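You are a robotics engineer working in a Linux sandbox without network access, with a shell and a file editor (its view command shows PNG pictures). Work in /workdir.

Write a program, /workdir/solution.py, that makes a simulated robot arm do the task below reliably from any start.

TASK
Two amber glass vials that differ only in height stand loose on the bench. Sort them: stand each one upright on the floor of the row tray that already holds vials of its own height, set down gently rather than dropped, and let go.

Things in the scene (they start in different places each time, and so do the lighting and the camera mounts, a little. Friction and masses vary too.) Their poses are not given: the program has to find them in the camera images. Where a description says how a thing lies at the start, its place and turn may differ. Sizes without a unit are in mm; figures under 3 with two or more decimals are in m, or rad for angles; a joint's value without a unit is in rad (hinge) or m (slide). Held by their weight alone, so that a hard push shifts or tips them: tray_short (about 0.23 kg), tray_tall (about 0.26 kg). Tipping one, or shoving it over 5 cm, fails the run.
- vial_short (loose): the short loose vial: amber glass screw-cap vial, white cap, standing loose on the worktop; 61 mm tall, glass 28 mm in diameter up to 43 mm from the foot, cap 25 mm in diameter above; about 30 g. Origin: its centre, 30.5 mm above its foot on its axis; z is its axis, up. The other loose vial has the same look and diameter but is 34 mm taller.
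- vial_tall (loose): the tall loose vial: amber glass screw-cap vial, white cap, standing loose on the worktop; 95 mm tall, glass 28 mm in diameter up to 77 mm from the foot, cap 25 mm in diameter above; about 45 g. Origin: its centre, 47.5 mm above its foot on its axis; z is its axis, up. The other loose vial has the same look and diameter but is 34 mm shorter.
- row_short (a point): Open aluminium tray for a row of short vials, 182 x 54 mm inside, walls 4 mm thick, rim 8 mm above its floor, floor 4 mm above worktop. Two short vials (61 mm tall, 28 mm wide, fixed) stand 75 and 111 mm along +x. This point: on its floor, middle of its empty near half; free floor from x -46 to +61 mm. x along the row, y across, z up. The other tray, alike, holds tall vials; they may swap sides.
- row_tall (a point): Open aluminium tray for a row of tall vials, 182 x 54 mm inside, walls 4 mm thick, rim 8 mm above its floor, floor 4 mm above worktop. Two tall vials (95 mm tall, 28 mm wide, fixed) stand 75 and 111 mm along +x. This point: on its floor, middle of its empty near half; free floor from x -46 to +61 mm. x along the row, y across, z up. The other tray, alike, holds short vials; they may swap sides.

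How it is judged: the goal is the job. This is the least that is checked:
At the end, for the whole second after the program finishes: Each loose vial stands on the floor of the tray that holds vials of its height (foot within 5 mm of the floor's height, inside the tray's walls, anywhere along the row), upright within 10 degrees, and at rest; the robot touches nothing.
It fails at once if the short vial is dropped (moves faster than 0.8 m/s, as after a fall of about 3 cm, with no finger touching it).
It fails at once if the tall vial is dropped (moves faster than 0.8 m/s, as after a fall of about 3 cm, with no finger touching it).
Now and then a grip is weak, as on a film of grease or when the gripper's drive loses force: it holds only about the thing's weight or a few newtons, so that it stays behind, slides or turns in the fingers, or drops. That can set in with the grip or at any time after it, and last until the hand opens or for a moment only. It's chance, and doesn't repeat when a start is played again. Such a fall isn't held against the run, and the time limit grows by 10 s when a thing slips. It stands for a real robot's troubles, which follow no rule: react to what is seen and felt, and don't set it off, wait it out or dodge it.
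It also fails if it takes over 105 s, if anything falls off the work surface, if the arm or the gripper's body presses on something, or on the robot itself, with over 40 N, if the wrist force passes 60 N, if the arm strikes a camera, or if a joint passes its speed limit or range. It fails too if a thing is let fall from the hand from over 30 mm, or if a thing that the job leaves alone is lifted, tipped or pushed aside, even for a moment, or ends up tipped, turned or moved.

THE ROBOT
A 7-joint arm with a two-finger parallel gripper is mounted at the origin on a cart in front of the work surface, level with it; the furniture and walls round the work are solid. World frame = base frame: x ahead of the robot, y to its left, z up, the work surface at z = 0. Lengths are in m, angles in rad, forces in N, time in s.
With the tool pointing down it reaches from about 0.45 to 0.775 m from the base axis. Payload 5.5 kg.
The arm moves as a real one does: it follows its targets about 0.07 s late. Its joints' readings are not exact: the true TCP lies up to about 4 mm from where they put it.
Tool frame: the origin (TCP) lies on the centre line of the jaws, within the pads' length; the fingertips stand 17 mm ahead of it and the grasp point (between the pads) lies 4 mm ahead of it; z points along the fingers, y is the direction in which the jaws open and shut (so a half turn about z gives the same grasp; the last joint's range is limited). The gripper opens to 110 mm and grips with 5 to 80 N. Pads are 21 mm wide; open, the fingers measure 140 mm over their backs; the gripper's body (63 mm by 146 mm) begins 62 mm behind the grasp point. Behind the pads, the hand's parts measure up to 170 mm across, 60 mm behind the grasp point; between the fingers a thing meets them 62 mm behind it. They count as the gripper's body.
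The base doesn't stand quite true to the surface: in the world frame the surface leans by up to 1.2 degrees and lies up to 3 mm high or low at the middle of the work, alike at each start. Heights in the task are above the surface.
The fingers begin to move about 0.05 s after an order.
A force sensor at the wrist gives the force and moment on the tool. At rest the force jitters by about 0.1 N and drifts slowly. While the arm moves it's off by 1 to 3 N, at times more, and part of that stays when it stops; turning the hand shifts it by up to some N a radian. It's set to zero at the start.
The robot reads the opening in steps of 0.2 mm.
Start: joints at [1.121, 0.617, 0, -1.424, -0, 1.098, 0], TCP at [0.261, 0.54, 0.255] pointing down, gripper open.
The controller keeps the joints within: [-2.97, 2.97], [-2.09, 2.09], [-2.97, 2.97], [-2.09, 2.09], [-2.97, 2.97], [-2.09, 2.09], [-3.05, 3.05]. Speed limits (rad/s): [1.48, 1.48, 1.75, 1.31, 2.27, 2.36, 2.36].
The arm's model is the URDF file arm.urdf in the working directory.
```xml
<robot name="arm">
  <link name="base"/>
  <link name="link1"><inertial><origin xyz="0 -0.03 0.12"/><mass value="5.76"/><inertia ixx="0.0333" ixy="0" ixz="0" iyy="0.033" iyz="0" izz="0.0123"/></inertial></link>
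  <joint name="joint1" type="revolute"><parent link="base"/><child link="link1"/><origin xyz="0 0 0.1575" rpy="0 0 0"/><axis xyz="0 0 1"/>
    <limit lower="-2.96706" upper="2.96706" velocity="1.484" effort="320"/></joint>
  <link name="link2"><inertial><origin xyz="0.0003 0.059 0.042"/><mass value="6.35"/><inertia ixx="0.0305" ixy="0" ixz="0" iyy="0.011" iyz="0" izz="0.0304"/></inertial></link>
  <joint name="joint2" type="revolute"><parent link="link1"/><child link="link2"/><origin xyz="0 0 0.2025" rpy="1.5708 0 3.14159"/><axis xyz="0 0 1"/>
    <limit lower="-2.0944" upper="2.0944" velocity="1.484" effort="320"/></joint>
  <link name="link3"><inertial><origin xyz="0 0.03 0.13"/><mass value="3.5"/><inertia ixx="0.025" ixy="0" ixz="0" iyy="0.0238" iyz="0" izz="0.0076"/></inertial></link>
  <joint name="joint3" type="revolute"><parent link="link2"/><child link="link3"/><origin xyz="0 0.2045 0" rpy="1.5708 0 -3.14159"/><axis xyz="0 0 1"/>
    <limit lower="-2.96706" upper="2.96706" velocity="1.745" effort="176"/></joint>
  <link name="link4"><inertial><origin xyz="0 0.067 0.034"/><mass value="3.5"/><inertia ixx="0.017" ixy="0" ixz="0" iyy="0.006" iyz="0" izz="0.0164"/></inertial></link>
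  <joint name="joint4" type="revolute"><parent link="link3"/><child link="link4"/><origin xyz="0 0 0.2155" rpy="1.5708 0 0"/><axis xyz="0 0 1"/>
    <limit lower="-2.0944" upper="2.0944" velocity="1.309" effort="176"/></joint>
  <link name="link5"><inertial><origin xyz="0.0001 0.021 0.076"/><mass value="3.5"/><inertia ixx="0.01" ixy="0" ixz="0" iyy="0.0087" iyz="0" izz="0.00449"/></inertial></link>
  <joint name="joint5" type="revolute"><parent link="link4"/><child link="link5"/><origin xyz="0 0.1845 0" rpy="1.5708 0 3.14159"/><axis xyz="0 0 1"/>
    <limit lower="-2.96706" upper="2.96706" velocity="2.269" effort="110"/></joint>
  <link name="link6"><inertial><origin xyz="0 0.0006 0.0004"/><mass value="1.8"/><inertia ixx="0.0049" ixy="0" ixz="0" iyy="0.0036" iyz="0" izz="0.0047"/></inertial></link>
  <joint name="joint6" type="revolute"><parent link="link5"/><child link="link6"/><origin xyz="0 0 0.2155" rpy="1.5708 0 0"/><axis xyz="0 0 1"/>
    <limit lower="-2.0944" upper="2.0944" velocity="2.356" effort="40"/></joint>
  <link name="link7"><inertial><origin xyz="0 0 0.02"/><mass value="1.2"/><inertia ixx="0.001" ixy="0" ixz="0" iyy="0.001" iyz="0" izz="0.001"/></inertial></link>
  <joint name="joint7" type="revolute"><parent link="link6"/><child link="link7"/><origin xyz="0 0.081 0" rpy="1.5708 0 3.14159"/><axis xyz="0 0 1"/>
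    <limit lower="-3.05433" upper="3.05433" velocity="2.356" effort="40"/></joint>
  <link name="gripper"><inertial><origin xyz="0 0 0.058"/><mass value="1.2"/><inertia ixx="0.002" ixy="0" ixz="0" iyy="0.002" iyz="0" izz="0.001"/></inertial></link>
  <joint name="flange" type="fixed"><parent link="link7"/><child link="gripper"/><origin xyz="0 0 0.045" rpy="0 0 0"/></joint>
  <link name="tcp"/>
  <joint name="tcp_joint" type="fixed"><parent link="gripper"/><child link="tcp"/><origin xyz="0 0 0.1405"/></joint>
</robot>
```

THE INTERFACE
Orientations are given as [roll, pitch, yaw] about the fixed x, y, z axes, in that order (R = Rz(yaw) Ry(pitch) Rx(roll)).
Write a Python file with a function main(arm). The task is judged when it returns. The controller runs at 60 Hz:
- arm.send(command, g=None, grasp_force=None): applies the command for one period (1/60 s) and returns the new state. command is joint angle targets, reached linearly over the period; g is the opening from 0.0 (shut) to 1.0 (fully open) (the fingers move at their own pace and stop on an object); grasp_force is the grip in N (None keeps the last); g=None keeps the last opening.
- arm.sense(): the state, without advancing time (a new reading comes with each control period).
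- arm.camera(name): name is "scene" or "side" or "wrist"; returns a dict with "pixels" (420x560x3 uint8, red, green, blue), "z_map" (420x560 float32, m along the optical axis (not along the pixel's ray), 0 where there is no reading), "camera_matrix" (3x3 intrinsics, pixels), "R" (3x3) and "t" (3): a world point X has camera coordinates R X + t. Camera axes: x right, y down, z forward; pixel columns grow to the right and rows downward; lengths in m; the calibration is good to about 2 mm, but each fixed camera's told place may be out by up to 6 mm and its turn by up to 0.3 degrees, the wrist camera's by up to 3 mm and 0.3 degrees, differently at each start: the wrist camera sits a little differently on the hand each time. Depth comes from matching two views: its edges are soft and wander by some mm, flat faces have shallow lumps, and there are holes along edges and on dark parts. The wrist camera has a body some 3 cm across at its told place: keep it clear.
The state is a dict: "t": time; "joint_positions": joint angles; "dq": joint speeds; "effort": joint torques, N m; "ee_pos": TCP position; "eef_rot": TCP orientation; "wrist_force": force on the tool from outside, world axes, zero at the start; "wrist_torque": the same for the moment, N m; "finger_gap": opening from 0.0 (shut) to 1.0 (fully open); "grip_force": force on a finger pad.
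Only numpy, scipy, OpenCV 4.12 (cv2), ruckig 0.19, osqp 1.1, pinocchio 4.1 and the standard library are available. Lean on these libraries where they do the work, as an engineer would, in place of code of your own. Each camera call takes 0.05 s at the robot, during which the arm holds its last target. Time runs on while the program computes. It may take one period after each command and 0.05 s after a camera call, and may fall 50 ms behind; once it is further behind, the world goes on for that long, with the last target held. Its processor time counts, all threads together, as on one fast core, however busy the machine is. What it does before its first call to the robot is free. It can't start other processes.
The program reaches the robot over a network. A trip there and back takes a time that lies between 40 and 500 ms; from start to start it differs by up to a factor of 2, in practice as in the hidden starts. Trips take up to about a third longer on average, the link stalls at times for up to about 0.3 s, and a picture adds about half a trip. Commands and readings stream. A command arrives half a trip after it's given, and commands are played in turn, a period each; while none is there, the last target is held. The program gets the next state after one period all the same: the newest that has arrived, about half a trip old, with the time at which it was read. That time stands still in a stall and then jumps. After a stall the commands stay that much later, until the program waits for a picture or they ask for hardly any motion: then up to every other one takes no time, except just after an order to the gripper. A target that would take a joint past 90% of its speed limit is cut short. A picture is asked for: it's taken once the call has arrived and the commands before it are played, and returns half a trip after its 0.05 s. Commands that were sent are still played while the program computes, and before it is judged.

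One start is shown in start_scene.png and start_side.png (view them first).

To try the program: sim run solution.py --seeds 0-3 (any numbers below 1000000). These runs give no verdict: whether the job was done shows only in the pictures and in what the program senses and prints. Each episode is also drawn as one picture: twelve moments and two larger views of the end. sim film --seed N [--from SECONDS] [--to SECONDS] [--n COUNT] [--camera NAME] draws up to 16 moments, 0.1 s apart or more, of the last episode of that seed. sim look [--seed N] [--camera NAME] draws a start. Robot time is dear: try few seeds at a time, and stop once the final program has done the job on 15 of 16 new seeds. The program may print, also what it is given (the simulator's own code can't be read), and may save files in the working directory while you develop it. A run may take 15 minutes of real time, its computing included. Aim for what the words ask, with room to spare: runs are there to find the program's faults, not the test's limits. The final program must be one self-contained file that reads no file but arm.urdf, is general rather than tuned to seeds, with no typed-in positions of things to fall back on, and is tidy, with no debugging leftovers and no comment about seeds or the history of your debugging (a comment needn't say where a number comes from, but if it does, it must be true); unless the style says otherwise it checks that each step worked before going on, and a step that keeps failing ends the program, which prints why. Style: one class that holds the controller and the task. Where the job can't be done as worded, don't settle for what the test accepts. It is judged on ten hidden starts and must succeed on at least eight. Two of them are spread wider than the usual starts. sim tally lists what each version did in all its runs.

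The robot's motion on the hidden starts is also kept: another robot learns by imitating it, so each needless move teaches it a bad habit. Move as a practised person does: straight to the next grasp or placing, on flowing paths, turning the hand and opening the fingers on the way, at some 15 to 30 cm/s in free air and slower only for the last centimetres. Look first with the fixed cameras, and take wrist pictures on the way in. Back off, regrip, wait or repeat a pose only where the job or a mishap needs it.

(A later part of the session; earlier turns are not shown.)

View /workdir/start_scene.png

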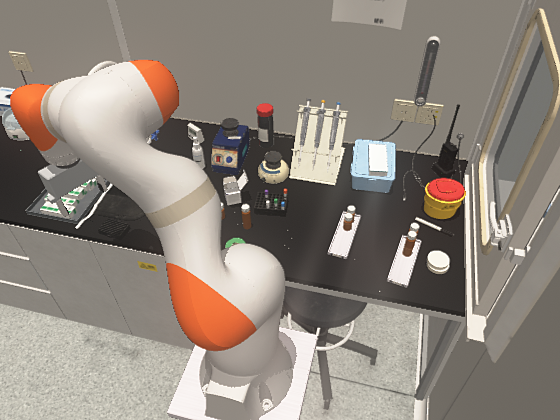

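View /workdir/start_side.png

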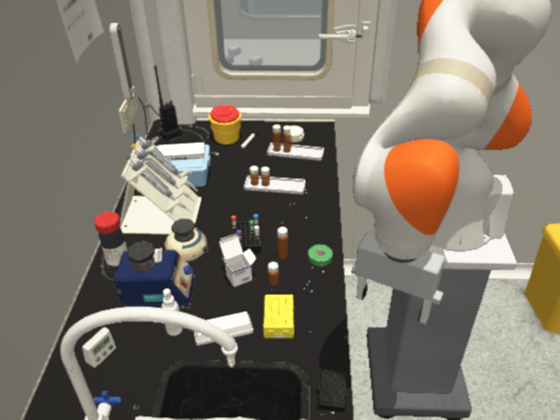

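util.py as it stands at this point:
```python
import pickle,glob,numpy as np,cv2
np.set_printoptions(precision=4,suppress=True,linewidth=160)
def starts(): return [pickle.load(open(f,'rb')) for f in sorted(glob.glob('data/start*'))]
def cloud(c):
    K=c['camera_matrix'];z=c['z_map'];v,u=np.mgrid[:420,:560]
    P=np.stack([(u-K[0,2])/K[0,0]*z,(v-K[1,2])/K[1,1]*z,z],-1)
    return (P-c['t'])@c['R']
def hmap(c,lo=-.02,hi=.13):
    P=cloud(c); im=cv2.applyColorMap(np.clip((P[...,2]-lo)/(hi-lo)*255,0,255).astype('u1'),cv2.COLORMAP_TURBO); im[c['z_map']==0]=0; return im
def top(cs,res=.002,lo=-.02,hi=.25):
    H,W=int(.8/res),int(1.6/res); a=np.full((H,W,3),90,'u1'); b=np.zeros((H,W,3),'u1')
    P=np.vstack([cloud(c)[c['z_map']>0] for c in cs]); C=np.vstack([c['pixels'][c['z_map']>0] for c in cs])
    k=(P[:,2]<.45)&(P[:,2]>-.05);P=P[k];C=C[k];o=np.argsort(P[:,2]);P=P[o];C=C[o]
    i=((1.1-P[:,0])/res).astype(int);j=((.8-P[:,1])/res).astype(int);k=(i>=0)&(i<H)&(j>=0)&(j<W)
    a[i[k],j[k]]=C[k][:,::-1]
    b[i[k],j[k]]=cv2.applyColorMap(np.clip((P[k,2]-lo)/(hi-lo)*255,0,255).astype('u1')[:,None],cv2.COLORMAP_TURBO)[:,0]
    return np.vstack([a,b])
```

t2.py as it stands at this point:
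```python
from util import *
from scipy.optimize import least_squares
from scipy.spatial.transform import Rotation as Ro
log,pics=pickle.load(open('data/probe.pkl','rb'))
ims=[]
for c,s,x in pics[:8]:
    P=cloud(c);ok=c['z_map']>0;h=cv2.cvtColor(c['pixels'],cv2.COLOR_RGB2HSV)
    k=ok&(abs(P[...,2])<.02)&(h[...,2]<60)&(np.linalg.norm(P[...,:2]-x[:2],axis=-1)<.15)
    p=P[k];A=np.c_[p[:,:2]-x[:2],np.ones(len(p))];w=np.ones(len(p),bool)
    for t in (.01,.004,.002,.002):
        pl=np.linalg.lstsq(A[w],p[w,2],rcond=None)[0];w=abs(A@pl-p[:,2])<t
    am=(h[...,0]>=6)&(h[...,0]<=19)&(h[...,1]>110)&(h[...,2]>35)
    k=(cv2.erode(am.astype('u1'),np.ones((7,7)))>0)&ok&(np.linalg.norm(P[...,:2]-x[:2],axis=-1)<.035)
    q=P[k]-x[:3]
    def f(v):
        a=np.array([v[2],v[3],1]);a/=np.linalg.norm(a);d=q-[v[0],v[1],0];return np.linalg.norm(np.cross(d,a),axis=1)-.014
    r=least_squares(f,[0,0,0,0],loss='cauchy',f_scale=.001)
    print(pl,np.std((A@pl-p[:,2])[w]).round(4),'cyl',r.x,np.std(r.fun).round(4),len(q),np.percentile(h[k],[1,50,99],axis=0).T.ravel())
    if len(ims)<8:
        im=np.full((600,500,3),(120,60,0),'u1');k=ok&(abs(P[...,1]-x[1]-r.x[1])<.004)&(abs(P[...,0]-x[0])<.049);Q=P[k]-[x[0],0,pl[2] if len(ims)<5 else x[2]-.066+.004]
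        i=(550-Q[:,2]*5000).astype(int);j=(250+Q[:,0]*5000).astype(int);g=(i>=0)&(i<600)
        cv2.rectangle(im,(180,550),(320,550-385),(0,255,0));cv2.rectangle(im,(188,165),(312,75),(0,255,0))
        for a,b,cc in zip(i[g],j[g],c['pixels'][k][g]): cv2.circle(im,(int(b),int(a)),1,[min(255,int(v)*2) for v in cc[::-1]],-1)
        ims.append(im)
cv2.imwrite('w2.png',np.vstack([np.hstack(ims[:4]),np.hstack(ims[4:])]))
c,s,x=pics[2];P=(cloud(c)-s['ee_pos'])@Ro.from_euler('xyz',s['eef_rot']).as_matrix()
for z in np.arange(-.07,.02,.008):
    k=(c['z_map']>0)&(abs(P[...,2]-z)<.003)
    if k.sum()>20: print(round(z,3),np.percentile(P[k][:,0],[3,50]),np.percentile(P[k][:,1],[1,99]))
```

```bash
cd /workdir; cat > solution.py <<'E'
"""Stand two loose amber vials in the trays that hold vials of their own height.

The fixed cameras give the layout and a height map of the clutter. One wrist picture above each
vial and one above each tray give the last millimetres, and the force sensor finds the tray's
floor. A vial that slips is measured again in the hand, or found and picked up as it lies.
"""
from itertools import product
from types import SimpleNamespace

import cv2
import numpy as np
import pinocchio as pin
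import ruckig
from scipy.interpolate import CubicSpline
from scipy.optimize import least_squares

# Vials. Lengths are in m, from the foot along the axis.
HEIGHT = {"short": 0.061, "tall": 0.095}
GRIP_HEIGHT = {"short": 0.037, "tall": 0.063}
CAP_LENGTH = 0.018
RADIUS = 0.014
SEEN_RADIUS, SEEN_CAP_RADIUS = 0.0135, 0.0115   # as the wrist depth shows them

# Trays, measured from their centre along the row.
TRAY_HALF = np.array([0.095, 0.031])
WALL, FLOOR, RIM = 0.004, 0.004, 0.012
FIXED_SLOTS = (0.030, 0.066)
FREE_SLOTS = (-0.038, -0.020, -0.058)

# Hand, in the tool frame.
FULL_GAP, OPEN_GAP = 0.110, 0.056
GRASP_POINT = np.array([0.0, 0.0, 0.004])
FINGERTIP, PAD_HALF = 0.017, 0.0105
GRIP_FORCE = 15.0
TOUCH_FORCE, BUMP_FORCE = 2.5, 12.0

# Motion.
PERIOD = 1 / 60
FREE_SPEED, NEAR_SPEED, LANDING_SPEED = 0.28, 0.16, 0.03
ACCELERATION, TURN_SPEED = 0.8, 1.2
ATTEMPTS = 5

# Height map of the space within reach.
MAP_ORIGIN, MAP_SHAPE, CELL = np.array([0.1, -0.9]), (225, 450), 0.004
LEVELS = np.r_[0:0.12:0.004, 0.12:0.41:0.02]
UP = np.array([0.0, 0.0, 1.0])


class VialSorter:
    """Perception, motion control and the sorting task. A failed step raises RuntimeError."""

    def __init__(self, arm):
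        cv2.setNumThreads(1)
        self.arm = arm
        self.model = pin.buildModelFromUrdf("arm.urdf")
        self.data = self.model.createData()
        self.tcp = self.model.getFrameId("tcp")
        self.hand = self.hand_probes()
        self.bench = np.zeros(3)            # z = a x + b y + c
        self.clutter = np.zeros(MAP_SHAPE, np.float32)
        self.room = None                    # per level, the distance to anything higher
        self.trays = {}                     # kind -> centre, along
        self.vials = {}                     # kind -> foot, axis, error; those not in the hand
        self.held = None                    # kind, foot, axis in the tool frame
        self.last_seen = {}                 # kind -> where the hand last had or saw it
        self.gap = FULL_GAP
        self.state = arm.sense()
        self.q = np.array(self.state["joint_positions"])
        self.home = self.q.copy()

    # ------------------------------------------------------------------ task

    def run(self):
        try:
            self.survey()
            here = self.pose().translation
            distance = {k: np.linalg.norm(v.foot - here) for k, v in self.vials.items()}
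            for kind in sorted(HEIGHT, key=lambda k: distance.get(k, np.inf)):
                self.sort(kind)
            self.rise(0.08)
            print("Done: both vials stand in their trays.")
        except RuntimeError as reason:
            print(f"Stopped: {reason}")

    def survey(self):
        """Find the bench, the trays, the loose vials and the clutter with the fixed cameras."""
        for _ in range(3):
            views = [self.look("side"), self.look("scene")]
            self.bench = np.mean([view.plane for view in views], axis=0)
            self.trays = self.find_trays(views)
            self.vials = self.find_standing_vials(views) if self.trays else {}
            if self.vials:
                heights = np.fmin(*[self.height_map(view) for view in views])
                self.clutter = np.where(heights > 0.015, heights, 0).astype(np.float32)
                return
        raise RuntimeError("no loose vial in sight" if self.trays else "the trays are not in sight")

    def sort(self, kind):
        for _ in range(ATTEMPTS):
            try:
                if self.held is None:
                    self.pick(kind)
                self.place(kind)
                print(f"The {kind} vial stands in its tray at {self.state['t']:.1f} s.")
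                return
            except RuntimeError as reason:
                print(f"The {kind} vial, at {self.state['t']:.1f} s: {reason}.")
        raise RuntimeError(f"the {kind} vial is not sorted after {ATTEMPTS} attempts")

    def pick(self, kind):
        grasp = self.approach(kind)
        rest = self.state["wrist_force"]
        if not self.follow([self.leg(self.q, grasp, NEAR_SPEED)], lambda: self.bumped(rest)):
            self.rise(0.05)
            raise RuntimeError("the fingers met something on the way down")
        self.gap = 0.0
        self.wait(2.0, self.fingers_stopped)
        vial, to_tool = self.vials.pop(kind), self.pose().inverse()
        self.held = SimpleNamespace(kind=kind, foot=to_tool.act(vial.foot),
                                    axis=to_tool.rotation @ vial.axis)
        self.check_grip()
        if self.opening() > 2 * RADIUS + 0.004:
            self.release()
            self.rise(0.07)
            raise RuntimeError("the fingers did not close on the glass")

    def approach(self, kind):
        """Bring the open hand over the vial and measure it. Returns the joints for the grasp."""
        self.gap = OPEN_GAP
        if kind not in self.vials:
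            self.search(kind)
        measured = False
        for _ in range(6):
            self.update_room(without=kind)
            grasp, hover = self.plan_grasp(kind)
            if measured and self.lined_up(hover):
                return grasp
            before = self.vials[kind]
            if not self.lined_up(hover):
                self.travel(hover)
            if not self.inspect(kind, before.foot):
                raise RuntimeError("it is not where it was seen")
            moved = np.linalg.norm(self.vials[kind].foot - before.foot)
            measured = self.upright(self.vials[kind]) or moved < 0.006
        raise RuntimeError("it does not keep still")

    def search(self, kind):
        """Find a vial whose place is not known: under the hand, or else with the fixed cameras."""
        last = self.last_seen.get(kind)
        if last is not None and self.inspect(kind, last):
            return
        for retreat in (False, True):
            if retreat:
                self.travel(self.home)
            blobs = [blob for name in ("side", "scene") for blob in self.stray_glass(self.look(name))]
            spots = [blob.centre for blob in sorted(blobs, key=lambda b: -b.area)[:1]]
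            if last is not None and not retreat:
                spots.append(last)
            for spot in spots:
                self.travel(self.plan_lookout(spot))
                if self.inspect(kind, spot):
                    return
        raise RuntimeError("no camera shows it")

    def place(self, kind):
        measured = False
        for _ in range(4):
            goal, hover = self.plan_placing()
            if measured and self.lined_up(hover):
                break
            self.travel(hover)
            view = self.look("wrist")
            self.check_grip()
            self.measure_held(view)
            measured = self.measure_tray(view, kind)
        else:
            raise RuntimeError("the hand does not line up with the tray")
        self.set_down(goal)
        self.release()
        if not (self.inspect(kind, self.vials[kind].foot) and self.in_tray(kind)):
            self.rise(0.08)
            if not (self.inspect(kind, self.last_seen[kind]) and self.in_tray(kind)):
                raise RuntimeError("it does not stand in the tray after the release")

    def set_down(self, goal):
        """Lower the held vial to the joints `goal`, then on until the support is felt."""
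        rest = self.state["wrist_force"]
        near = self.raised(goal, 0.006)
        legs = [self.leg(self.q, near, NEAR_SPEED, blend=0.004),
                self.leg(near, self.raised(goal, 0.0004), LANDING_SPEED)]
        if not self.follow(legs, lambda: self.bumped(rest) or self.lost()):
            self.rise(0.04)
            self.check_grip()
            raise RuntimeError("it met something on the way down")
        floor = self.pose(goal).translation[2]
        for _ in range(round(4.0 / PERIOD)):
            reading, target = self.state["ee_pos"][2], self.pose().translation[2]
            push = self.state["wrist_force"][2] - rest[2]
            if push > (TOUCH_FORCE if reading < floor + 0.002 else BUMP_FORCE):
                return
            if reading < floor - 0.0025 or self.lost():
                break
            # The target stays just ahead of the readings, which bounds the force at any delay.
            self.step(self.raised(self.q, -0.00005) if reading - target < 0.0006 else self.q)
        # A weak grip lets the vial slide up instead of pushing back, so look where its foot is.
        self.check_grip()
        self.measure_held(self.look("wrist"))
        if self.above_bench(self.pose().act(self.held.foot)) > FLOOR + 0.003:
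            raise RuntimeError("it has not reached the floor")

    def release(self):
        held, pose = self.held, self.pose()
        self.vials[held.kind] = SimpleNamespace(foot=pose.act(held.foot), error=0.004,
                                                axis=pose.rotation @ held.axis)
        self.held, self.gap = None, OPEN_GAP
        self.wait(0.2)

    def in_tray(self, kind):
        vial, tray = self.vials[kind], self.trays[kind]
        offset = self.tray_axes(tray.along) @ (vial.foot[:2] - tray.centre)
        return (self.upright(vial) and abs(self.above_bench(vial.foot) - FLOOR) < 0.004
                and np.all(np.abs(offset) < TRAY_HALF - RADIUS))

    # ------------------------------------------------------------------ touch

    def opening(self):
        return self.state["finger_gap"] * FULL_GAP

    def fingers_stopped(self):
        return self.opening() < 2 * RADIUS + 0.001

    def bumped(self, rest):
        return np.linalg.norm(self.state["wrist_force"] - rest) > BUMP_FORCE

    def lost(self):
        return self.held is not None and self.opening() < 0.018

    def check_grip(self):
        if self.lost():
            self.held = None
            raise RuntimeError("it slipped out of the fingers")

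    # ------------------------------------------------------------------ planning

    def plan_grasp(self, kind):
        """Joints for the grasp with the most room and the least turning, and for the look before it."""
        vial = self.vials[kind]
        options = self.standing_grasps(kind) if self.upright(vial) else self.lying_grasps(kind)
        for pose, room in self.ranked(options):
            if room <= 0 and vial.error < 0.01:
                continue
            back = HEIGHT[kind] - GRIP_HEIGHT[kind] + 0.045 if self.upright(vial) else 0.06
            grasp = self.solve(pose)
            if grasp is None:
                continue
            away = self.unit(UP - 2 * pose.rotation[:, 2])
            hover = self.ik(pin.SE3(pose.rotation, pose.translation + back * away), grasp)
            held = SimpleNamespace(kind=kind, foot=pose.actInv(vial.foot), axis=vial.axis @ pose.rotation)
            if hover is not None and next(self.placings(held, grasp), None):
                return grasp, hover
        del self.vials[kind]
        raise RuntimeError("there is no room or reach to grasp it")

    def standing_grasps(self, kind):
        vial, here = self.vials[kind], self.pose()
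        point = vial.foot + GRIP_HEIGHT[kind] * vial.axis
        heading = self.heading(here.rotation)
        if np.linalg.norm((point - here.translation)[:2]) > 0.04:
            heading = self.tray_heading(kind)
        for turn, lean in product(np.radians(np.arange(-90, 91, 15)), (0.0, -0.35, 0.35)):
            rotation = self.pointing_down(heading + turn) @ pin.rpy.rpyToMatrix(0, lean, 0)
            yield abs(turn) + 6 * abs(lean), pin.SE3(rotation, point - rotation @ GRASP_POINT)

    def lying_grasps(self, kind):
        """The hand leans toward the cap, so that it leans the other way once the vial stands."""
        vial, here = self.vials[kind], self.pose()
        across = self.unit(np.cross(UP, vial.axis))
        level = np.cross(across, UP)
        middle = (HEIGHT[kind] / 2 + GRIP_HEIGHT[kind]) / 2 - 0.004
        for lean, side, depth, shift in product(np.radians([45, 35, 55, 25, 15]), (1, -1),
                                                (0.009, 0.004), (0.0, -0.012)):
            z = -np.cos(lean) * UP - np.sin(lean) * level
            rotation = np.column_stack([np.cross(side * across, z), side * across, z])
            # The pads' lowest corner reaches `depth` below the vial's axis.
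            corner = FINGERTIP * np.cos(lean) + PAD_HALF * np.sin(lean)
            position = vial.foot + (middle + shift) * vial.axis + (corner - depth) * UP
            turn = np.linalg.norm(pin.log3(here.rotation.T @ rotation))
            cost = 2 * abs(lean - np.pi / 4) + 0.3 * turn - 200 * depth - 40 * shift
            yield cost, pin.SE3(rotation, position)

    def plan_placing(self):
        plan = next(self.placings(self.held, self.q), None)
        if plan is None:
            raise RuntimeError("there is no room or reach to stand it in the tray")
        return plan

    def placings(self, held, start):
        """Joints that stand the vial in its tray and that hold it above there, best first."""
        tray, here = self.trays[held.kind], self.pose(start)
        lean = np.arctan2(-held.axis[0], -held.axis[2])
        heading, row = self.heading(here.rotation), self.tray_heading(held.kind)
        options = []
        for slot, turn in product(FREE_SLOTS, np.radians(np.arange(-180, 180, 15))):
            rotation = self.pointing_down(heading + turn) @ pin.rpy.rpyToMatrix(0, -lean, 0)
            foot = self.on_bench(tray.centre + slot * tray.along, FLOOR)
            askew = np.arccos(np.cos(heading + turn - row))     # the camera should see along the row
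            cost = 0.3 * abs(turn) + 0.5 * max(askew - 0.6, 0) + 20 * abs(slot - FREE_SLOTS[0])
            options.append((cost, pin.SE3(rotation, foot - rotation @ held.foot)))
        for pose, room in self.ranked(options):
            goal = self.solve(pose, start) if room > 0 else None
            if goal is not None:
                hover = self.ik(pin.SE3(pose.rotation, pose.translation + 0.048 * UP), goal)
                if hover is not None:
                    yield goal, hover

    def plan_lookout(self, spot):
        distance = np.linalg.norm(spot[:2])
        position = self.on_bench(spot[:2] * np.clip(distance - 0.02, 0.45, 0.74) / distance, 0.16)
        joints = self.solve(pin.SE3(self.pointing_down(np.arctan2(spot[1], spot[0])), position))
        if joints is None:
            raise RuntimeError("it is out of reach")
        return joints

    def ranked(self, options):
        """(pose, room) for (cost, pose) options, best first; lack of room adds to the cost."""
        costs, poses = zip(*options)
        points = np.array([self.hand[:, :3] @ p.rotation.T + p.translation for p in poses])
        rooms = self.clearance(points, self.hand)
        order = np.argsort(costs + 200 * np.maximum(0.016 - rooms, 0), kind="stable")
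        return [(poses[i], rooms[i]) for i in order]

    def lined_up(self, joints):
        offset = self.pose(joints).actInv(self.pose())
        return np.linalg.norm(offset.translation) < 0.028 and np.linalg.norm(pin.log3(offset.rotation)) < 0.3

    @staticmethod
    def hand_probes():
        """Points on the open hand and the wrist: x, y, z, and the room each needs beside and below it."""
        inner, outer = OPEN_GAP / 2, OPEN_GAP / 2 + 0.015
        fingers = product((-PAD_HALF, 0, PAD_HALF), (-outer, -inner, inner, outer),
                          (FINGERTIP, 0, -0.02, -0.04), [0.0], [0.001])
        slides = product((-0.015, 0.015), np.linspace(-0.06, 0.06, 7), [-0.048], [0.003], [0.006])
        body = product((-0.028, 0, 0.028), np.linspace(-0.075, 0.075, 9), (-0.056, -0.09, -0.13),
                       [0.008], [0.012])
        camera = [(-0.067, 0.013, -0.122, 0.022, 0.028)]
        wrist = [(0, 0, -0.165, 0.055, 0.06), (0, 0, -0.21, 0.06, 0.065), (0, 0, -0.267, 0.085, 0.09)]
        return np.array([*fingers, *slides, *body, *camera, *wrist])

    def clearance(self, points, probes):
        """The least sideways room of a set of probes at world `points` (..., probe, 3)."""
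        height = self.above_bench(points) - probes[:, 4]
        level = np.maximum(np.searchsorted(LEVELS, height) - 1, 0)
        cell = np.clip(self.cells(points), 0, np.array(MAP_SHAPE) - 1)
        room = self.room[level, cell[..., 0], cell[..., 1]] - probes[:, 3]
        return np.where(height < 0, -0.1, room).min(axis=-1)

    def update_room(self, without=None):
        heights = self.clutter.copy()
        shapes = []
        for tray in self.trays.values():
            corners = tray.centre + self.tray_corners(tray.along, -WALL / 2)
            shapes.append((corners, 1, RIM - 0.001))
        for kind, vial in self.known_vials(without):
            ends = np.array([vial.foot, vial.foot + HEIGHT[kind] * vial.axis])
            top = self.above_bench(ends).max() + RADIUS * np.linalg.norm(vial.axis[:2])
            shapes.append((ends, round(2 * RADIUS / CELL), top))
        for outline, width, top in shapes:
            path = self.cells(outline)[:, ::-1].astype(np.int32)
            heights = np.maximum(heights, cv2.polylines(np.zeros_like(heights), [path], True, top, width))
        self.room = CELL * np.array([cv2.distanceTransform(np.uint8(heights <= level), cv2.DIST_L2, 3)
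                                     for level in LEVELS])

    # ------------------------------------------------------------------ motion

    def step(self, joints):
        self.q = joints
        self.state = self.arm.send(joints, self.gap / FULL_GAP, GRIP_FORCE)
        if self.held is not None and not self.lost():
            self.last_seen[self.held.kind] = np.array(self.state["ee_pos"])

    def wait(self, seconds, until=lambda: False):
        for _ in range(round(seconds / PERIOD)):
            self.step(self.q)
            if until():
                return

    def rise(self, height):
        self.follow([self.leg(self.q, self.raised(self.q, height), FREE_SPEED)])

    def travel(self, goal):
        """One flowing move to the joints `goal`: up, across and down, as high as the clutter asks."""
        self.update_room()
        probes, least = self.hand + [0, 0, 0, 0.012, 0.024], 0.0
        if self.held is not None:
            probes = np.vstack([probes, [*self.held.foot, RADIUS + 0.015, 0.036]])
            # Straight up at first, so that a vial that stays behind is not pulled over.
            least = max(0.065 - self.above_bench(self.pose().act(self.held.foot)), 0.0)
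        share, lifts = np.linspace(0, 1, 30), np.arange(0, 0.26, 0.01)
        poses = [self.pose(q) for q in self.leg(self.q, goal, FREE_SPEED).path(share)]
        points = np.array([probes[:, :3] @ p.rotation.T + p.translation for p in poses])
        clear = self.clearance(points + lifts[:, None, None, None] * UP, probes) > 0
        if not clear[-1].all():
            raise RuntimeError("the way is blocked")
        needed = lifts[clear.argmax(axis=0)]
        ends = np.array(list(product(np.maximum(lifts, least), lifts)))
        ends = ends[(ends @ [1 - share, share] >= needed - 1e-6).all(axis=1)]
        up, down = ends[np.argmin(ends.sum(axis=1) + ends[:, 1] ** 2)]
        stations = [self.q, self.raised(self.q, up), self.raised(goal, down), goal]
        legs = [self.leg(a, b, FREE_SPEED, blend=0.03) for a, b in zip(stations, stations[1:])
                if np.abs(a - b).max() > 1e-4]
        rest = self.state["wrist_force"]
        if not self.follow(legs, lambda: self.lost()
                           or np.linalg.norm(self.state["wrist_force"] - rest) > 2 * BUMP_FORCE):
            self.check_grip()
            self.rise(0.03)
            raise RuntimeError("the hand met something on the way")

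    def leg(self, start, end, speed, blend=0.0):
        """A straight, jerk-limited move; the next one may set in `blend` before its end.

        Where the hand changes its lean a lot, the line is straight in joint space instead.
        """
        first, last = self.pose(start), self.pose(end)
        share = np.linspace(0, 1, 7)
        knots = start + np.outer(share, end - start)
        if first.rotation[:, 2] @ last.rotation[:, 2] > 0.95:
            line = first.translation + np.outer(share, last.translation - first.translation)
            arc = [self.pose(q) for q in knots]
            # Bow out toward the joint-space arc where the line passes too near the base.
            inner, outer = np.linalg.norm(line[3, :2]), np.linalg.norm(arc[3].translation[:2])
            bow = np.clip((0.46 - inner) / max(outer - inner, 1e-6), 0, 1)
            for i in range(1, 6):
                position = line[i] + bow * (arc[i].translation - line[i]) * [1, 1, 0]
                joints = self.ik(pin.SE3(arc[i].rotation, position), knots[i])
                knots[i] = knots[i] if joints is None else joints
        path = CubicSpline(share, knots)
        positions = np.array([self.pose(q).translation for q in knots])
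        length = max(np.linalg.norm(np.diff(positions, axis=0), axis=1).sum(), 1e-4)
        turn = np.linalg.norm(pin.log3(first.rotation.T @ last.rotation))
        joint_time = max(np.max(np.abs(path(share, 1)) / self.model.velocityLimit) / 0.6, turn / TURN_SPEED)
        request, timing = ruckig.InputParameter(1), ruckig.Trajectory(1)
        request.current_position, request.target_position = [0.0], [1.0]
        request.max_velocity = [1 / max(length / speed, joint_time)]
        request.max_acceleration = [1 / max(length / min(ACCELERATION, 5 * speed), 0.35 * joint_time)]
        request.max_jerk = [7 * request.max_acceleration[0]]
        ruckig.Ruckig(1).calculate(request, timing)
        progress = np.array([timing.at_time(min(t, timing.duration))[0][0]
                             for t in np.arange(0, timing.duration + PERIOD, PERIOD)])
        return SimpleNamespace(path=path, steps=np.diff(path(progress), axis=0),
                               overlap=np.count_nonzero((1 - progress[1:]) * length < blend))

    def follow(self, legs, alarm=lambda: False):
        """Play overlapping legs. Brakes along the path and returns False if `alarm` goes off."""
        steps, overlap = np.zeros((1, 7)), 0
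        for leg in legs:
            overlap = min(overlap, len(leg.steps))
            steps = np.vstack([steps, np.zeros((len(leg.steps) - overlap, 7))])
            steps[-len(leg.steps):] += leg.steps
            overlap = leg.overlap
        targets = self.q + np.cumsum(steps, axis=0)
        ticks = np.arange(len(targets))
        rate = 1 / max(np.max(np.abs(steps) / PERIOD / self.model.velocityLimit) / 0.8, 1)
        tick, alarmed = 0.0, False
        while tick < ticks[-1] and rate > 0:
            tick += rate
            self.step(np.array([np.interp(tick, ticks, joint) for joint in targets.T]))
            alarmed = alarmed or alarm()
            rate -= 0.08 * alarmed
        return not alarmed

    # ------------------------------------------------------------------ kinematics and geometry

    def pose(self, joints=None):
        pin.framesForwardKinematics(self.model, self.data, self.q if joints is None else joints)
        return self.data.oMf[self.tcp].copy()

    def ik(self, pose, guess):
        """Joints near `guess` that reach `pose` with the elbow up, or None."""
        q = guess.copy()
        for _ in range(40):
            jacobian = pin.computeFrameJacobian(self.model, self.data, q, self.tcp, pin.LOCAL_WORLD_ALIGNED)
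            now = pin.updateFramePlacement(self.model, self.data, self.tcp)
            error = np.concatenate([pose.translation - now.translation,
                                    pin.log3(pose.rotation @ now.rotation.T)])
            if error @ error < 1e-12:
                q = (q + np.pi) % (2 * np.pi) - np.pi
                return q if q[3] < -0.2 and np.all(np.abs(q) < self.model.upperPositionLimit - 0.03) else None
            jacobian[:, 2] = 0
            change = jacobian.T @ np.linalg.solve(jacobian @ jacobian.T + 1e-5 * np.eye(6), error)
            q += change / max(np.abs(change).max() / 0.5, 1)
        return None

    def solve(self, pose, start=None):
        """Joints that reach `pose`, trying other wrist postures if the present one does not."""
        start = self.q if start is None else start
        bearing = np.arctan2(pose.translation[1], pose.translation[0])
        guesses = [start] + [np.r_[bearing, self.home[1:4], roll, self.home[5:]] for roll in (-1.2, 1.2)]
        return next((q for q in (self.ik(pose, guess) for guess in guesses) if q is not None), None)

    def raised(self, joints, height):
        pose = self.pose(joints)
        result = self.ik(pin.SE3(pose.rotation, pose.translation + height * UP), joints)
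        if result is None:
            raise RuntimeError("the arm cannot rise from here")
        return result

    def pointing_down(self, heading):
        """The tool square to the bench, with the wrist camera on the side `heading`."""
        tilt = pin.exp3(np.cross(UP, self.normal()))
        return tilt @ pin.rpy.rpyToMatrix(np.pi, 0, heading + np.pi)

    @staticmethod
    def heading(rotation):
        return np.arctan2(-rotation[0, 1], rotation[1, 1])

    def tray_heading(self, kind):
        tray = self.trays[kind]
        outward = tray.along if tray.along @ tray.centre > 0 else -tray.along
        return np.arctan2(outward[1], outward[0])

    def normal(self):
        return self.unit(np.r_[-self.bench[:2], 1])

    def on_bench(self, xy, height=0.0):
        return np.concatenate([xy, (xy @ self.bench[:2] + self.bench[2] + height)[..., None]], axis=-1)

    def above_bench(self, points):
        return points @ np.r_[-self.bench[:2], 1] - self.bench[2]

    def upright(self, vial):
        return vial.axis @ self.normal() > np.cos(np.radians(9))

    def known_vials(self, without=None):
        """(kind, vial) for the trays' own vials and for the loose ones that are not in the hand."""
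        fixed = [(kind, SimpleNamespace(foot=self.on_bench(tray.centre + slot * tray.along, FLOOR),
                                        axis=self.normal(), error=0.015))
                 for kind, tray in self.trays.items() for slot in FIXED_SLOTS]
        return fixed + [item for item in self.vials.items() if item[0] != without]

    @staticmethod
    def tray_axes(along):
        return np.array([along, [-along[1], along[0]]])

    def tray_corners(self, along, margin):
        return np.array([[1, 1], [1, -1], [-1, -1], [-1, 1]]) * (TRAY_HALF + margin) @ self.tray_axes(along)

    @staticmethod
    def cells(points):
        return np.rint((points[..., :2] - MAP_ORIGIN) / CELL).astype(int)

    @staticmethod
    def unit(vectors):
        return vectors / np.linalg.norm(vectors, axis=-1, keepdims=True)

    # ------------------------------------------------------------------ pictures

    def look(self, name):
        """A picture with its world points, their heights over the bench, and colour classes."""
        shot = self.arm.camera(name)
        self.state = self.arm.sense()
        depth, matrix = shot["z_map"], shot["camera_matrix"] @ shot["R"]
        eye = -shot["R"].T @ shot["t"]
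        rows, columns = np.indices(depth.shape, np.float32)
        points = cv2.transform(np.dstack([columns * depth, rows * depth, depth]),
                               np.c_[np.linalg.inv(matrix), eye])
        hue, saturation, value = cv2.split(cv2.cvtColor(shot["pixels"], cv2.COLOR_RGB2HSV))
        far_corner = MAP_ORIGIN + CELL * (np.array(MAP_SHAPE) - 1)
        valid = (depth > 0) & (cv2.inRange(points, (*MAP_ORIGIN, -0.05), (*far_corner, 0.5)) > 0)
        flat = valid & (np.abs(self.above_bench(points)) < 0.025)
        dark = np.median(value[flat]) + 30 if flat.any() else 70
        plane = self.fit_plane(points[::4, ::4][(flat & (value < dark))[::4, ::4]])
        if name == "wrist":
            self.bench = plane
        return SimpleNamespace(
            wrist=name == "wrist", matrix=matrix, eye=eye, focal=shot["camera_matrix"][0, 0], depth=depth,
            points=points, valid=valid, plane=plane, height=points @ np.r_[-plane[:2], 1] - plane[2],
            amber=(hue >= 7) & (hue <= 18) & (saturation > 110) & (value > 35) & (value < 215),
            light=(saturation < 80) & (value > dark))

    def fit_plane(self, points):
        plane, design = self.bench, np.c_[points[:, :2], np.ones(len(points))]
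        if len(points) < 500:
            return plane
        for _ in range(4):
            residual = points[:, 2] - design @ plane
            residual = np.abs(residual - np.median(residual))
            keep = residual <= 3 * np.median(residual)
            plane = np.linalg.lstsq(design[keep], points[keep, 2], rcond=None)[0]
        return plane

    @staticmethod
    def project(view, points):
        image = (points - view.eye) @ view.matrix.T
        return image[..., :2] / np.maximum(image[..., 2:], 0.01)

    def sample(self, view, image, points):
        """The image's values where a 2-D array of world points appears; 0 outside the picture."""
        return cv2.remap(np.float32(image), np.float32(self.project(view, points)), None, cv2.INTER_LINEAR)

    @staticmethod
    def grown(mask, pixels):
        return cv2.dilate(np.uint8(mask), np.ones((2 * pixels + 1,) * 2, np.uint8)) > 0

    def robot_mask(self, view):
        """Pixels that show the robot or what it holds."""
        points = view.points[::2, ::2]
        pose = self.pose()
        if view.wrist:
            x, y, z = np.moveaxis((points - pose.translation) @ pose.rotation, -1, 0)
            mask = (z < -0.04) & (np.abs(x) < 0.04)
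            mask |= (z < FINGERTIP + 0.006) & (np.abs(x) < 0.018) & (np.abs(y) < self.opening() / 2 + 0.022)
            if self.held is not None:
                foot, axis = pose.act(self.held.foot), pose.rotation @ self.held.axis
                mask |= self.from_segment(points, foot, HEIGHT[self.held.kind] * axis) < RADIUS + 0.006
        else:
            chain = [self.data.oMi[i].translation for i in (1, 2, 4, 6)] + [pose.act(-0.09 * UP)]
            mask = np.any([self.from_segment(points, a, b - a) < 0.12 for a, b in zip(chain, chain[1:])], axis=0)
        mask &= view.depth[::2, ::2] > 0
        return self.grown(cv2.resize(np.uint8(mask), view.depth.shape[::-1]), 8 if view.wrist else 3)

    @staticmethod
    def from_segment(points, start, span):
        offset = points - start
        share = np.clip(offset @ span / (span @ span), 0, 1)
        return np.linalg.norm(offset - share[..., None] * span, axis=-1)

    def unexplained(self, points, without=None):
        """Which of the points belong to none of the known vials."""
        return np.all([self.from_segment(points, vial.foot, HEIGHT[kind] * vial.axis) > RADIUS + vial.error
                       for kind, vial in self.known_vials(without)], axis=0)

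    def height_map(self, view):
        """Heights of all but the robot and the vials; NaN where the picture shows nothing."""
        hidden = np.uint8(self.robot_mask(view))
        for kind, vial in self.known_vials():
            for point in vial.foot + np.outer(np.linspace(0, HEIGHT[kind], 6), vial.axis):
                depth = (point - view.eye) @ view.matrix[2]
                if depth > 0.03:
                    centre = np.rint(self.project(view, point)).astype(int).tolist()
                    cv2.circle(hidden, centre, round((RADIUS + vial.error) * view.focal / depth) + 2, 1, -1)
        # Soft depth edges leave points in mid-air.
        kernel = np.ones((3, 3), np.uint8)
        jump = cv2.dilate(view.depth, kernel) - cv2.erode(np.where(view.depth > 0, view.depth, 9), kernel)
        keep = view.valid & (hidden == 0) & (jump < 14 * view.depth / view.focal)
        heights = np.full(MAP_SHAPE, -1, np.float32)
        np.maximum.at(heights, tuple(self.cells(view.points[keep]).T), np.float32(view.height[keep]))
        if not view.wrist:
            heights = cv2.morphologyEx(heights, cv2.MORPH_CLOSE, kernel)
        return np.where(heights > -1, heights, np.nan)

    # ------------------------------------------------------------------ finding the trays

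    def tray_scores(self, views, grid, angles, height):
        """How well a light tray on the dark bench fits, per angle and point of a square grid."""
        cell = grid[1, 0, 0] - grid[0, 0, 0]
        evidence = np.zeros(grid.shape[:2], np.float32)
        for view in views:
            light = view.light & ~(view.valid & (view.height < 0.0015)) if view.wrist else view.light
            covered = self.grown((view.depth > 0) & (np.abs(view.height) > 0.028), 2) | view.amber
            image = np.where(covered, 0, np.where(light, 1, -1))
            evidence += self.sample(view, image, self.on_bench(grid, height)) / len(views)
        half, scores = round(0.118 / cell), []
        for angle in angles:
            shapes = np.zeros((2, 2 * half + 1, 2 * half + 1), np.float32)
            for shape, margin in zip(shapes, (0.0, 0.014)):
                corners = self.tray_corners([np.cos(angle), np.sin(angle)], margin) / cell + half
                cv2.fillConvexPoly(shape, np.int32(16 * corners[:, ::-1]), 1, shift=4)
            inside, around = shapes[0], shapes[1] - shapes[0]
            template = (inside / inside.sum() - around / around.sum()) / 2
            scores.append(cv2.filter2D(evidence, -1, template, borderType=cv2.BORDER_CONSTANT))
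        return np.array(scores)

    @staticmethod
    def best_tray(scores, grid, angles):
        k, i, j = np.unravel_index(scores.argmax(), scores.shape)
        return SimpleNamespace(centre=grid[i, j], score=scores[k, i, j],
                               along=np.array([np.cos(angles[k]), np.sin(angles[k])]))

    def find_trays(self, views):
        """The pair of tray outlines that best hold two short and two tall vials."""
        grid = MAP_ORIGIN + CELL * np.dstack(np.indices(MAP_SHAPE))
        angles = np.radians(np.arange(-90, 90, 4))
        scores = self.tray_scores(views, grid, angles, RIM / 2)
        shifts = np.array(list(product(np.linspace(-0.016, 0.016, 9), repeat=2)))
        options = {kind: [] for kind in HEIGHT}
        for _ in range(3):
            tray = self.best_tray(scores, grid, angles)
            offset = np.abs((grid - tray.centre) @ self.tray_axes(tray.along).T)
            scores[:, np.all(offset < 1.8 * TRAY_HALF, axis=-1)] = 0
            for kind, along in product(HEIGHT, (tray.along, -tray.along)):
                feet = [self.on_bench(tray.centre + slot * along + shifts, FLOOR) for slot in FIXED_SLOTS]
                filled = np.mean([np.mean([self.standing_scores(view, kind, f) for f in feet], axis=0).max()
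                                  for view in views])
                if tray.score > 0.3:
                    options[kind].append(SimpleNamespace(centre=tray.centre, along=along, score=tray.score + filled))
        pairs = [pair for pair in product(*options.values()) if pair[0].centre is not pair[1].centre]
        return dict(zip(options, max(pairs, key=lambda pair: pair[0].score + pair[1].score, default=())))

    def measure_tray(self, view, kind):
        """Refine the tray's place from the wrist picture. False if it holds the other kind of vial."""
        rough = self.trays[kind]
        offsets = 0.0015 * (np.dstack(np.indices((181, 181))) - 90)
        angles = np.arctan2(rough.along[1], rough.along[0]) + np.radians(np.arange(-6, 6.1, 1.5))
        scores = self.tray_scores([view], rough.centre + offsets, angles, RIM)
        distance = np.linalg.norm(offsets, axis=-1)
        tray = self.best_tray(scores - 0.5 * distance - (distance > 0.035), rough.centre + offsets, angles)
        if tray.score < 0.2:
            raise RuntimeError("the wrist camera does not show the tray")
        self.trays[kind] = tray
        # The cap of the nearer fixed vial tells the row's kind and its place along the row.
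        keep = view.valid & view.light & (view.height > 0.05) & ~self.robot_mask(view)
        offset = (view.points[keep][:, :2] - tray.centre) @ self.tray_axes(tray.along).T - [FIXED_SLOTS[0], 0]
        cap = np.linalg.norm(offset, axis=1) < 0.022
        if np.count_nonzero(cap) > 300:
            top = np.percentile(view.height[keep][cap], 80) - FLOOR
            other = next(k for k in HEIGHT if k != kind)
            if abs(top - HEIGHT[other]) < 0.005:
                self.trays[kind], self.trays[other] = self.trays[other], tray
                return False
        return True

    # ------------------------------------------------------------------ finding the vials

    def standing_scores(self, view, kind, feet):
        """How well the colours agree with a vial standing at each of `feet`, from 0 to 1."""
        front = self.unit((view.eye - feet) * [1, 1, 0])
        frames = np.stack([front, np.cross(UP, front), np.broadcast_to(UP, front.shape)], axis=1)
        amber, glass = np.float32(view.amber), HEIGHT[kind] - CAP_LENGTH

        def share(image, forward, sideways, heights):
            spots = np.array(list(product([forward], sideways, heights)))
            return self.sample(view, image, feet[:, None] + spots @ frames).mean(axis=1)

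        middle = (-0.007, 0, 0.007)
        return (share(amber, 0.013, middle, np.linspace(0.003, glass / 2, 4))
                * share(amber, 0.013, middle, np.linspace(glass / 2, glass - 0.003, 4))
                * share(view.light, 0.008, (-0.005, 0.005), (glass + 0.01, HEIGHT[kind] + 0.004))
                * (1 - 0.8 * share(amber, RADIUS, middle, (-0.005, -0.012)))
                * (1 - 0.8 * share(amber, 0.0, (-0.018, 0.018), np.linspace(0, glass - 0.01, 4))))

    def find_standing_vials(self, views):
        """Rough places of the loose vials; one that both cameras miss is left out."""
        sightings = []
        for view in views:
            for blob, kind in product(self.stray_glass(view), HEIGHT):
                rays = view.points[blob.mask] - view.eye
                drop = self.above_bench(view.eye) - self.above_bench(view.points[blob.mask])
                reach = (self.above_bench(view.eye) - (HEIGHT[kind] - CAP_LENGTH) / 2) / drop
                feet = self.on_bench((view.eye + reach[:, None] * rays)[:, :2])
                scores = self.standing_scores(view, kind, feet) * self.unexplained(feet)
                if scores.max() > 0.35:
                    sightings.append((scores.max(), kind, feet[scores > 0.9 * scores.max()].mean(axis=0)))
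        vials = {}
        for best, kind, foot in sorted(sightings, key=lambda sighting: -sighting[0]):
            if kind not in vials and all(np.linalg.norm(foot - v.foot) > 0.04 for v in vials.values()):
                same = [f for score, k, f in sightings
                        if k == kind and score > 0.8 * best and np.linalg.norm(f - foot) < 0.03]
                vials[kind] = SimpleNamespace(foot=np.mean(same, axis=0), axis=self.normal(), error=0.015)
        return vials

    def stray_glass(self, view):
        """Patches of amber near the bench that belong to no known vial."""
        mask = view.amber & view.valid & (np.abs(view.height - 0.06) < 0.08)
        mask[mask] = self.unexplained(view.points[mask])
        kernel = np.ones((3, 3), np.uint8)
        solid = cv2.morphologyEx(cv2.morphologyEx(np.uint8(mask), cv2.MORPH_CLOSE, kernel), cv2.MORPH_OPEN, kernel)
        count, labels = cv2.connectedComponents(solid)
        blobs = []
        for label in range(1, count):
            patch = mask & (labels == label)
            area = np.sum((view.depth[patch] / view.focal) ** 2)
            if (1.2e-4 if view.wrist else 3e-4) < area < 6e-3:
                blobs.append(SimpleNamespace(mask=patch, area=area, centre=np.median(view.points[patch], axis=0)))
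        return blobs

    def inspect(self, kind, near):
        """Measure the vial nearest to `near`, standing or not, with the wrist camera. False if none fits."""
        view = self.look("wrist")
        self.vials.pop(kind, None)
        for blob in sorted(self.stray_glass(view), key=lambda b: np.linalg.norm((b.centre - near)[:2]))[:3]:
            glass = view.points[blob.mask & ~self.grown(~view.amber, 2)]
            cap = view.points[view.valid & view.light & (view.height > RIM + 0.002)]
            cap = cap[np.linalg.norm(cap - blob.centre, axis=1) < 0.8 * HEIGHT[kind]]
            vial = self.fit_vial(kind, glass, cap, *self.resting_guesses(view, kind, blob.centre))
            if vial is None:
                continue
            if self.upright(vial):
                vial.foot += GRIP_HEIGHT[kind] * (vial.axis - self.normal())
                vial.axis = self.normal()
                if abs(self.above_bench(vial.foot)) < FLOOR / 2:
                    vial.foot = self.on_bench(vial.foot[:2])
            self.vials[kind], self.last_seen[kind] = vial, vial.foot
            heights = self.height_map(view)
            self.clutter = np.where(np.isnan(heights), self.clutter, heights * (heights > 0.003))
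            return True
        return False

    def resting_guesses(self, view, kind, centre):
        """Feet and axes of standing and lying vials whose glass would show about `centre`."""
        shifts = np.array(list(product(np.linspace(-0.016, 0.016, 9), repeat=2)))
        axes = np.array([[np.cos(a) * np.cos(b), np.sin(a) * np.cos(b), np.sin(b)] for a, b
                         in product(np.radians(np.arange(0, 360, 12)), (-0.25, 0, 0.25, 0.7))])
        middle = centre + 0.011 * self.unit(centre - view.eye)
        feet = [self.on_bench(centre[:2] + shifts, FLOOR / 2), middle - axes * (HEIGHT[kind] - CAP_LENGTH) / 2]
        return np.vstack(feet), np.vstack([np.tile(self.normal(), (len(shifts), 1)), axes])

    def measure_held(self, view):
        """Take over the vial's place in the hand from the picture if it has slid or turned."""
        held, pose = self.held, self.pose()
        parts = []
        for colour in (view.amber & ~self.grown(~view.amber, 4), view.light):
            points = view.points[colour & view.valid & (view.height > RIM + 0.004)]
            local = (points - pose.translation) @ pose.rotation
            between = (np.abs(local[:, 1]) < 0.011) & (local[:, 2] > -0.045) & (np.linalg.norm(local, axis=1) < 0.1)
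            parts.append(local[between][self.unexplained(points[between])])
        feet, axes = [], []
        for turn, slide in product(np.radians(np.arange(-90, 91, 10)), np.arange(-0.01, 0.046, 0.005)):
            rotation = pin.rpy.rpyToMatrix(0, turn, 0)
            feet.append(GRASP_POINT + rotation @ (held.foot - slide * held.axis - GRASP_POINT))
            axes.append(rotation @ held.axis)
        vial = self.fit_vial(held.kind, *parts, np.array(feet), np.array(axes))
        if vial is None:
            print(f"The {held.kind} vial is felt but not seen clearly; taking it to be held as grasped.")
            return
        slide, turn = (held.foot - vial.foot) @ held.axis, np.arccos(min(vial.axis @ held.axis, 1))
        if abs(slide) > 0.002 or turn > np.radians(6):
            print(f"The {held.kind} vial slid {1000 * slide:.0f} mm and turned {np.degrees(turn):.0f} degrees.")
            held.foot, held.axis = vial.foot, self.unit(vial.axis * [1, 0, 1])

    def fit_vial(self, kind, glass, cap, feet, axes):
        """Fit the vial's shape to amber and light points, from the best of the guesses. None if it fails."""
        if len(glass) < 40:
            return None
        glass, cap = glass[::len(glass) // 200 + 1], cap[::len(cap) // 400 + 1]
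        points = np.vstack([glass, cap])
        is_cap = np.arange(len(points)) >= len(glass)
        errors = self.surface_errors(kind, points, is_cap, feet[:, None], axes[:, None])
        best = np.minimum(errors, 0.006).sum(axis=1).argmin()
        close = errors[best] < 0.012
        sideways = np.linalg.svd(axes[best][None])[2][1:]

        def placed(x):
            axis = self.unit(axes[best] + 30 * x[3:] @ sideways)
            return feet[best] + x[:3] + GRIP_HEIGHT[kind] * (axes[best] - axis), axis

        def residuals(x):
            return np.r_[self.surface_errors(kind, points[close], is_cap[close], *placed(x)), 0.3 * x]

        foot, axis = placed(least_squares(residuals, np.zeros(5), loss="cauchy", f_scale=0.001,
                                          x_scale=0.003, ftol=1e-3, gtol=None, max_nfev=30).x)
        fits = self.surface_errors(kind, points, is_cap, foot, axis) < 0.002
        if fits[~is_cap].mean() < 0.6 or np.count_nonzero(fits[is_cap]) < 8:
            return None
        return SimpleNamespace(foot=foot, axis=axis, error=0.006)

    @staticmethod
    def surface_errors(kind, points, is_cap, foot, axis):
        """Distances of the points from the glass, or for `is_cap` from the cap."""
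        offset = points - foot
        along = np.sum(offset * axis, axis=-1)
        radial = np.sqrt(np.maximum(np.sum(offset ** 2, axis=-1) - along ** 2, 0))
        radial -= np.where(is_cap, SEEN_CAP_RADIUS, SEEN_RADIUS)
        neck = HEIGHT[kind] - CAP_LENGTH + 0.001
        past_end = np.where(is_cap, along - HEIGHT[kind], -along)
        past_neck = np.where(is_cap, neck - along, along - neck)
        wall = np.hypot(radial, np.maximum(np.maximum(past_end, past_neck), 0))
        return np.minimum(wall, np.hypot(np.maximum(radial, 0), past_end))


def main(arm):
    VialSorter(arm).run()
E
cat > t3.py <<'E'
from util import *
import solution as so,time
class A:
    def __init__(s,d): s.d=d
    def sense(s): return s.d['s']
    def camera(s,n): return s.d[n]
ims=[]
for d in starts():
    v=so.VialSorter(A(d));t=time.process_time();v.survey();t=time.process_time()-t
    print('%.2f'%t,{k:(x.centre,round(np.degrees(np.arctan2(*x.along[::-1]))),round(float(x.score),2)) for k,x in v.trays.items()},{k:x.foot[:2] for k,x in v.vials.items()})
    w=v.look('side');im=cv2.resize(d['side']['pixels'][...,::-1],None,fx=2,fy=2)
    for k,x in v.known_vials():
        a,b=(v.project(w,np.array([x.foot,x.foot+so.HEIGHT[k]*x.axis]))*2+.5).astype(int).tolist();cv2.line(im,a,b,(0,255,0) if k=='tall' else (255,0,255),2)
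    h=cv2.applyColorMap(np.clip(v.clutter/.2*255,0,255).astype('u1'),cv2.COLORMAP_TURBO).transpose(1,0,2)[:,::-1]
    ims.append(np.hstack([im[220:670,400:720],h]))
    for k in v.vials:
        t=time.process_time();v.update_room(k);t1=time.process_time();g,h=v.plan_grasp(k);print('   ',k,np.degrees(v.heading(v.pose(g).rotation)).round(),v.pose(g).rotation[2,2].round(2),v.ranked([(0,v.pose(g))])[0][1].round(3),'%.3f %.3f'%(t1-t,time.process_time()-t1))
ims+=[ims[0]*0]*2
cv2.imwrite('m.png',np.vstack([np.hstack(ims[i:i+4]) for i in (0,4,8)]))
d=starts()[3];a=A(d);v=so.VialSorter(a);v.survey()
log,pics=pickle.load(open('data/probe.pkl','rb'))
for i,(c,s,x) in enumerate(pics):
    a.d={'s':s,'wrist':c};v.q=s['joint_positions'];t=time.process_time()
    if i in(0,1,2,3,8): v.held=None;print(i,v.inspect('tall',x[:3]),v.vials.get('tall'))
    else:
        if i==4:
            vi=v.vials.pop('tall');T=v.pose().inverse();v.held=so.SimpleNamespace(kind='tall',foot=T.act(vi.foot),axis=T.rotation@vi.axis);print(v.held)
            f=v.fit_vial
            def g(*a): r=f(*a);print('  fit',r);return r
            v.fit_vial=g
        w=v.look('wrist');v.measure_held(w)
        if i>4: print(v.measure_tray(w,'tall'),v.trays['tall'])
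    print('   t',time.process_time()-t)
E
OMP_NUM_THREADS=1 OPENBLAS_NUM_THREADS=1 python3 t3.py
```

```text
0.42 {'short': (array([ 0.536, -0.208]), 10, 1.25), 'tall': (array([ 0.564, -0.036]), -2, 1.31)} {'short': array([0.4102, 0.3476]), 'tall': array([0.5115, 0.1075])}
    short 10.0 -1.0 0.028 0.048 0.009
    tall -2.0 -1.0 0.076 0.047 0.008
0.35 {'short': (array([ 0.612, -0.116]), -10, 1.21), 'tall': (array([ 0.58 , -0.308]), -10, 1.2)} {'short': array([0.5842, 0.3209]), 'tall': array([0.5116, 0.15  ])}
    short -25.0 -1.0 0.019 0.031 0.008
    tall -10.0 -1.0 0.053 0.036 0.008
0.32 {'short': (array([ 0.428, -0.276]), 2, 1.01), 'tall': (array([ 0.444, -0.14 ]), -10, 1.3)} {'tall': array([0.4521, 0.2553]), 'short': array([0.4587, 0.0338])}
    tall -10.0 -1.0 0.124 0.035 0.008
    short 2.0 -1.0 0.066 0.036 0.008
0.34 {'short': (array([ 0.616, -0.088]), -10, 1.16), 'tall': (array([ 0.488, -0.256]), 6, 1.23)} {'short': array([0.4779, 0.1921]), 'tall': array([0.3916, 0.2433])}
    short -10.0 -1.0 0.045 0.036 0.008
    tall 6.0 -1.0 0.053 0.035 0.007
0.32 {'short': (array([ 0.5  , -0.372]), -6, 1.17), 'tall': (array([ 0.488, -0.168]), -10, 1.3)} {'tall': array([0.3889, 0.2698]), 'short': array([ 0.6041, -0.0451])}
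    tall -10.0 -1.0 0.055 0.033 0.009
    short -6.0 -1.0 0.043 0.034 0.009
0.30 {'short': (array([ 0.48 , -0.052]), -2, 1.18), 'tall': (array([ 0.484, -0.312]), -2, 1.19)} {'tall': array([0.4332, 0.0373]), 'short': array([0.4344, 0.2736])}
    tall -2.0 -1.0 0.064 0.034 0.008
    short -2.0 -1.0 0.015 0.036 0.008
0.34 {'short': (array([ 0.532, -0.208]), -10, 1.2), 'tall': (array([ 0.536, -0.308]), -6, 1.1)} {'tall': array([0.5157, 0.0698]), 'short': array([0.533 , 0.1938])}
    tall -6.0 -1.0 0.05 0.036 0.008
    short -10.0 -1.0 0.011 0.031 0.009
0.33 {'short': (array([ 0.516, -0.296]), -6, 1.05), 'tall': (array([ 0.58 , -0.172]), 10, 1.23)} {'short': array([ 0.4935, -0.0712]), 'tall': array([0.4958, 0.2546])}
    short -6.0 -1.0 0.073 0.030 0.007
    tall 10.0 -1.0 0.057 0.034 0.008
0.32 {'short': (array([ 0.436, -0.148]), 6, 1.22), 'tall': (array([ 0.46 , -0.344]), -2, 1.29)} {'tall': array([0.4709, 0.2503]), 'short': array([ 0.439 , -0.0235])}
    tall -2.0 -1.0 0.1 0.037 0.008
    short 6.0 -1.0 0.064 0.031 0.008
0.33 {'short': (array([ 0.508, -0.356]), 6, 1.16), 'tall': (array([ 0.588, -0.156]), 10, 1.2)} {'tall': array([ 0.572 , -0.0416]), 'short': array([0.5987, 0.3367])}
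    tall 10.0 -1.0 0.06 0.034 0.008
    short -9.0 -1.0 0.013 0.031 0.008
0 True namespace(foot=array([0.3902, 0.2345, 0.0065]), axis=array([ 0.018 , -0.013 ,  0.9998]), error=0.006)
   t 0.04383478299999943
1 True namespace(foot=array([0.3903, 0.2343, 0.0065]), axis=array([ 0.018 , -0.0128,  0.9998]), error=0.006)
   t 0.042771063
2 True namespace(foot=array([0.3899, 0.2341, 0.0068]), axis=array([ 0.0186, -0.0132,  0.9997]), error=0.006)
   t 0.04242380400000023
3 True namespace(foot=array([0.3897, 0.2346, 0.0072]), axis=array([ 0.0189, -0.0137,  0.9997]), error=0.006)
   t 0.04205778299999974
namespace(kind='tall', foot=array([0.0039, 0.0006, 0.0588]), axis=array([-0.0189, -0.0137, -0.9997]))
  fit namespace(foot=array([0.0042, 0.0003, 0.0582]), axis=array([-0.0265, -0.0197, -0.9995]), error=0.006)
   t 0.030532888000000646
  fit namespace(foot=array([0.0042, 0.0008, 0.0583]), axis=array([-0.0259, -0.0219, -0.9994]), error=0.006)
True namespace(centre=array([ 0.4895, -0.2545]), score=np.float64(0.5827291056630285), along=array([0.9945, 0.1045]))
   t 0.0683900340000001
  fit namespace(foot=array([ 0.0041, -0.0001,  0.0581]), axis=array([-0.0219, -0.0134, -0.9997]), error=0.006)
True namespace(centre=array([ 0.491 , -0.2545]), score=np.float64(0.4728101544380188), along=array([0.9945, 0.1045]))
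   t 0.07786659000000018
  fit namespace(foot=array([0.0054, 0.0011, 0.0577]), axis=array([-0.0461, -0.0343, -0.9983]), error=0.006)
True namespace(centre=array([ 0.491 , -0.2545]), score=np.float64(0.3966422975063324), along=array([0.9945, 0.1045]))
   t 0.08209665800000021
  fit namespace(foot=array([ 0.4416, -0.2785,  0.0271]), axis=array([ 0.0937, -0.979 , -0.181 ]), error=0.006)
8 True namespace(foot=array([ 0.4416, -0.2785,  0.0271]), axis=array([ 0.0937, -0.979 , -0.181 ]), error=0.006)
   t 0.039838845000000234
```

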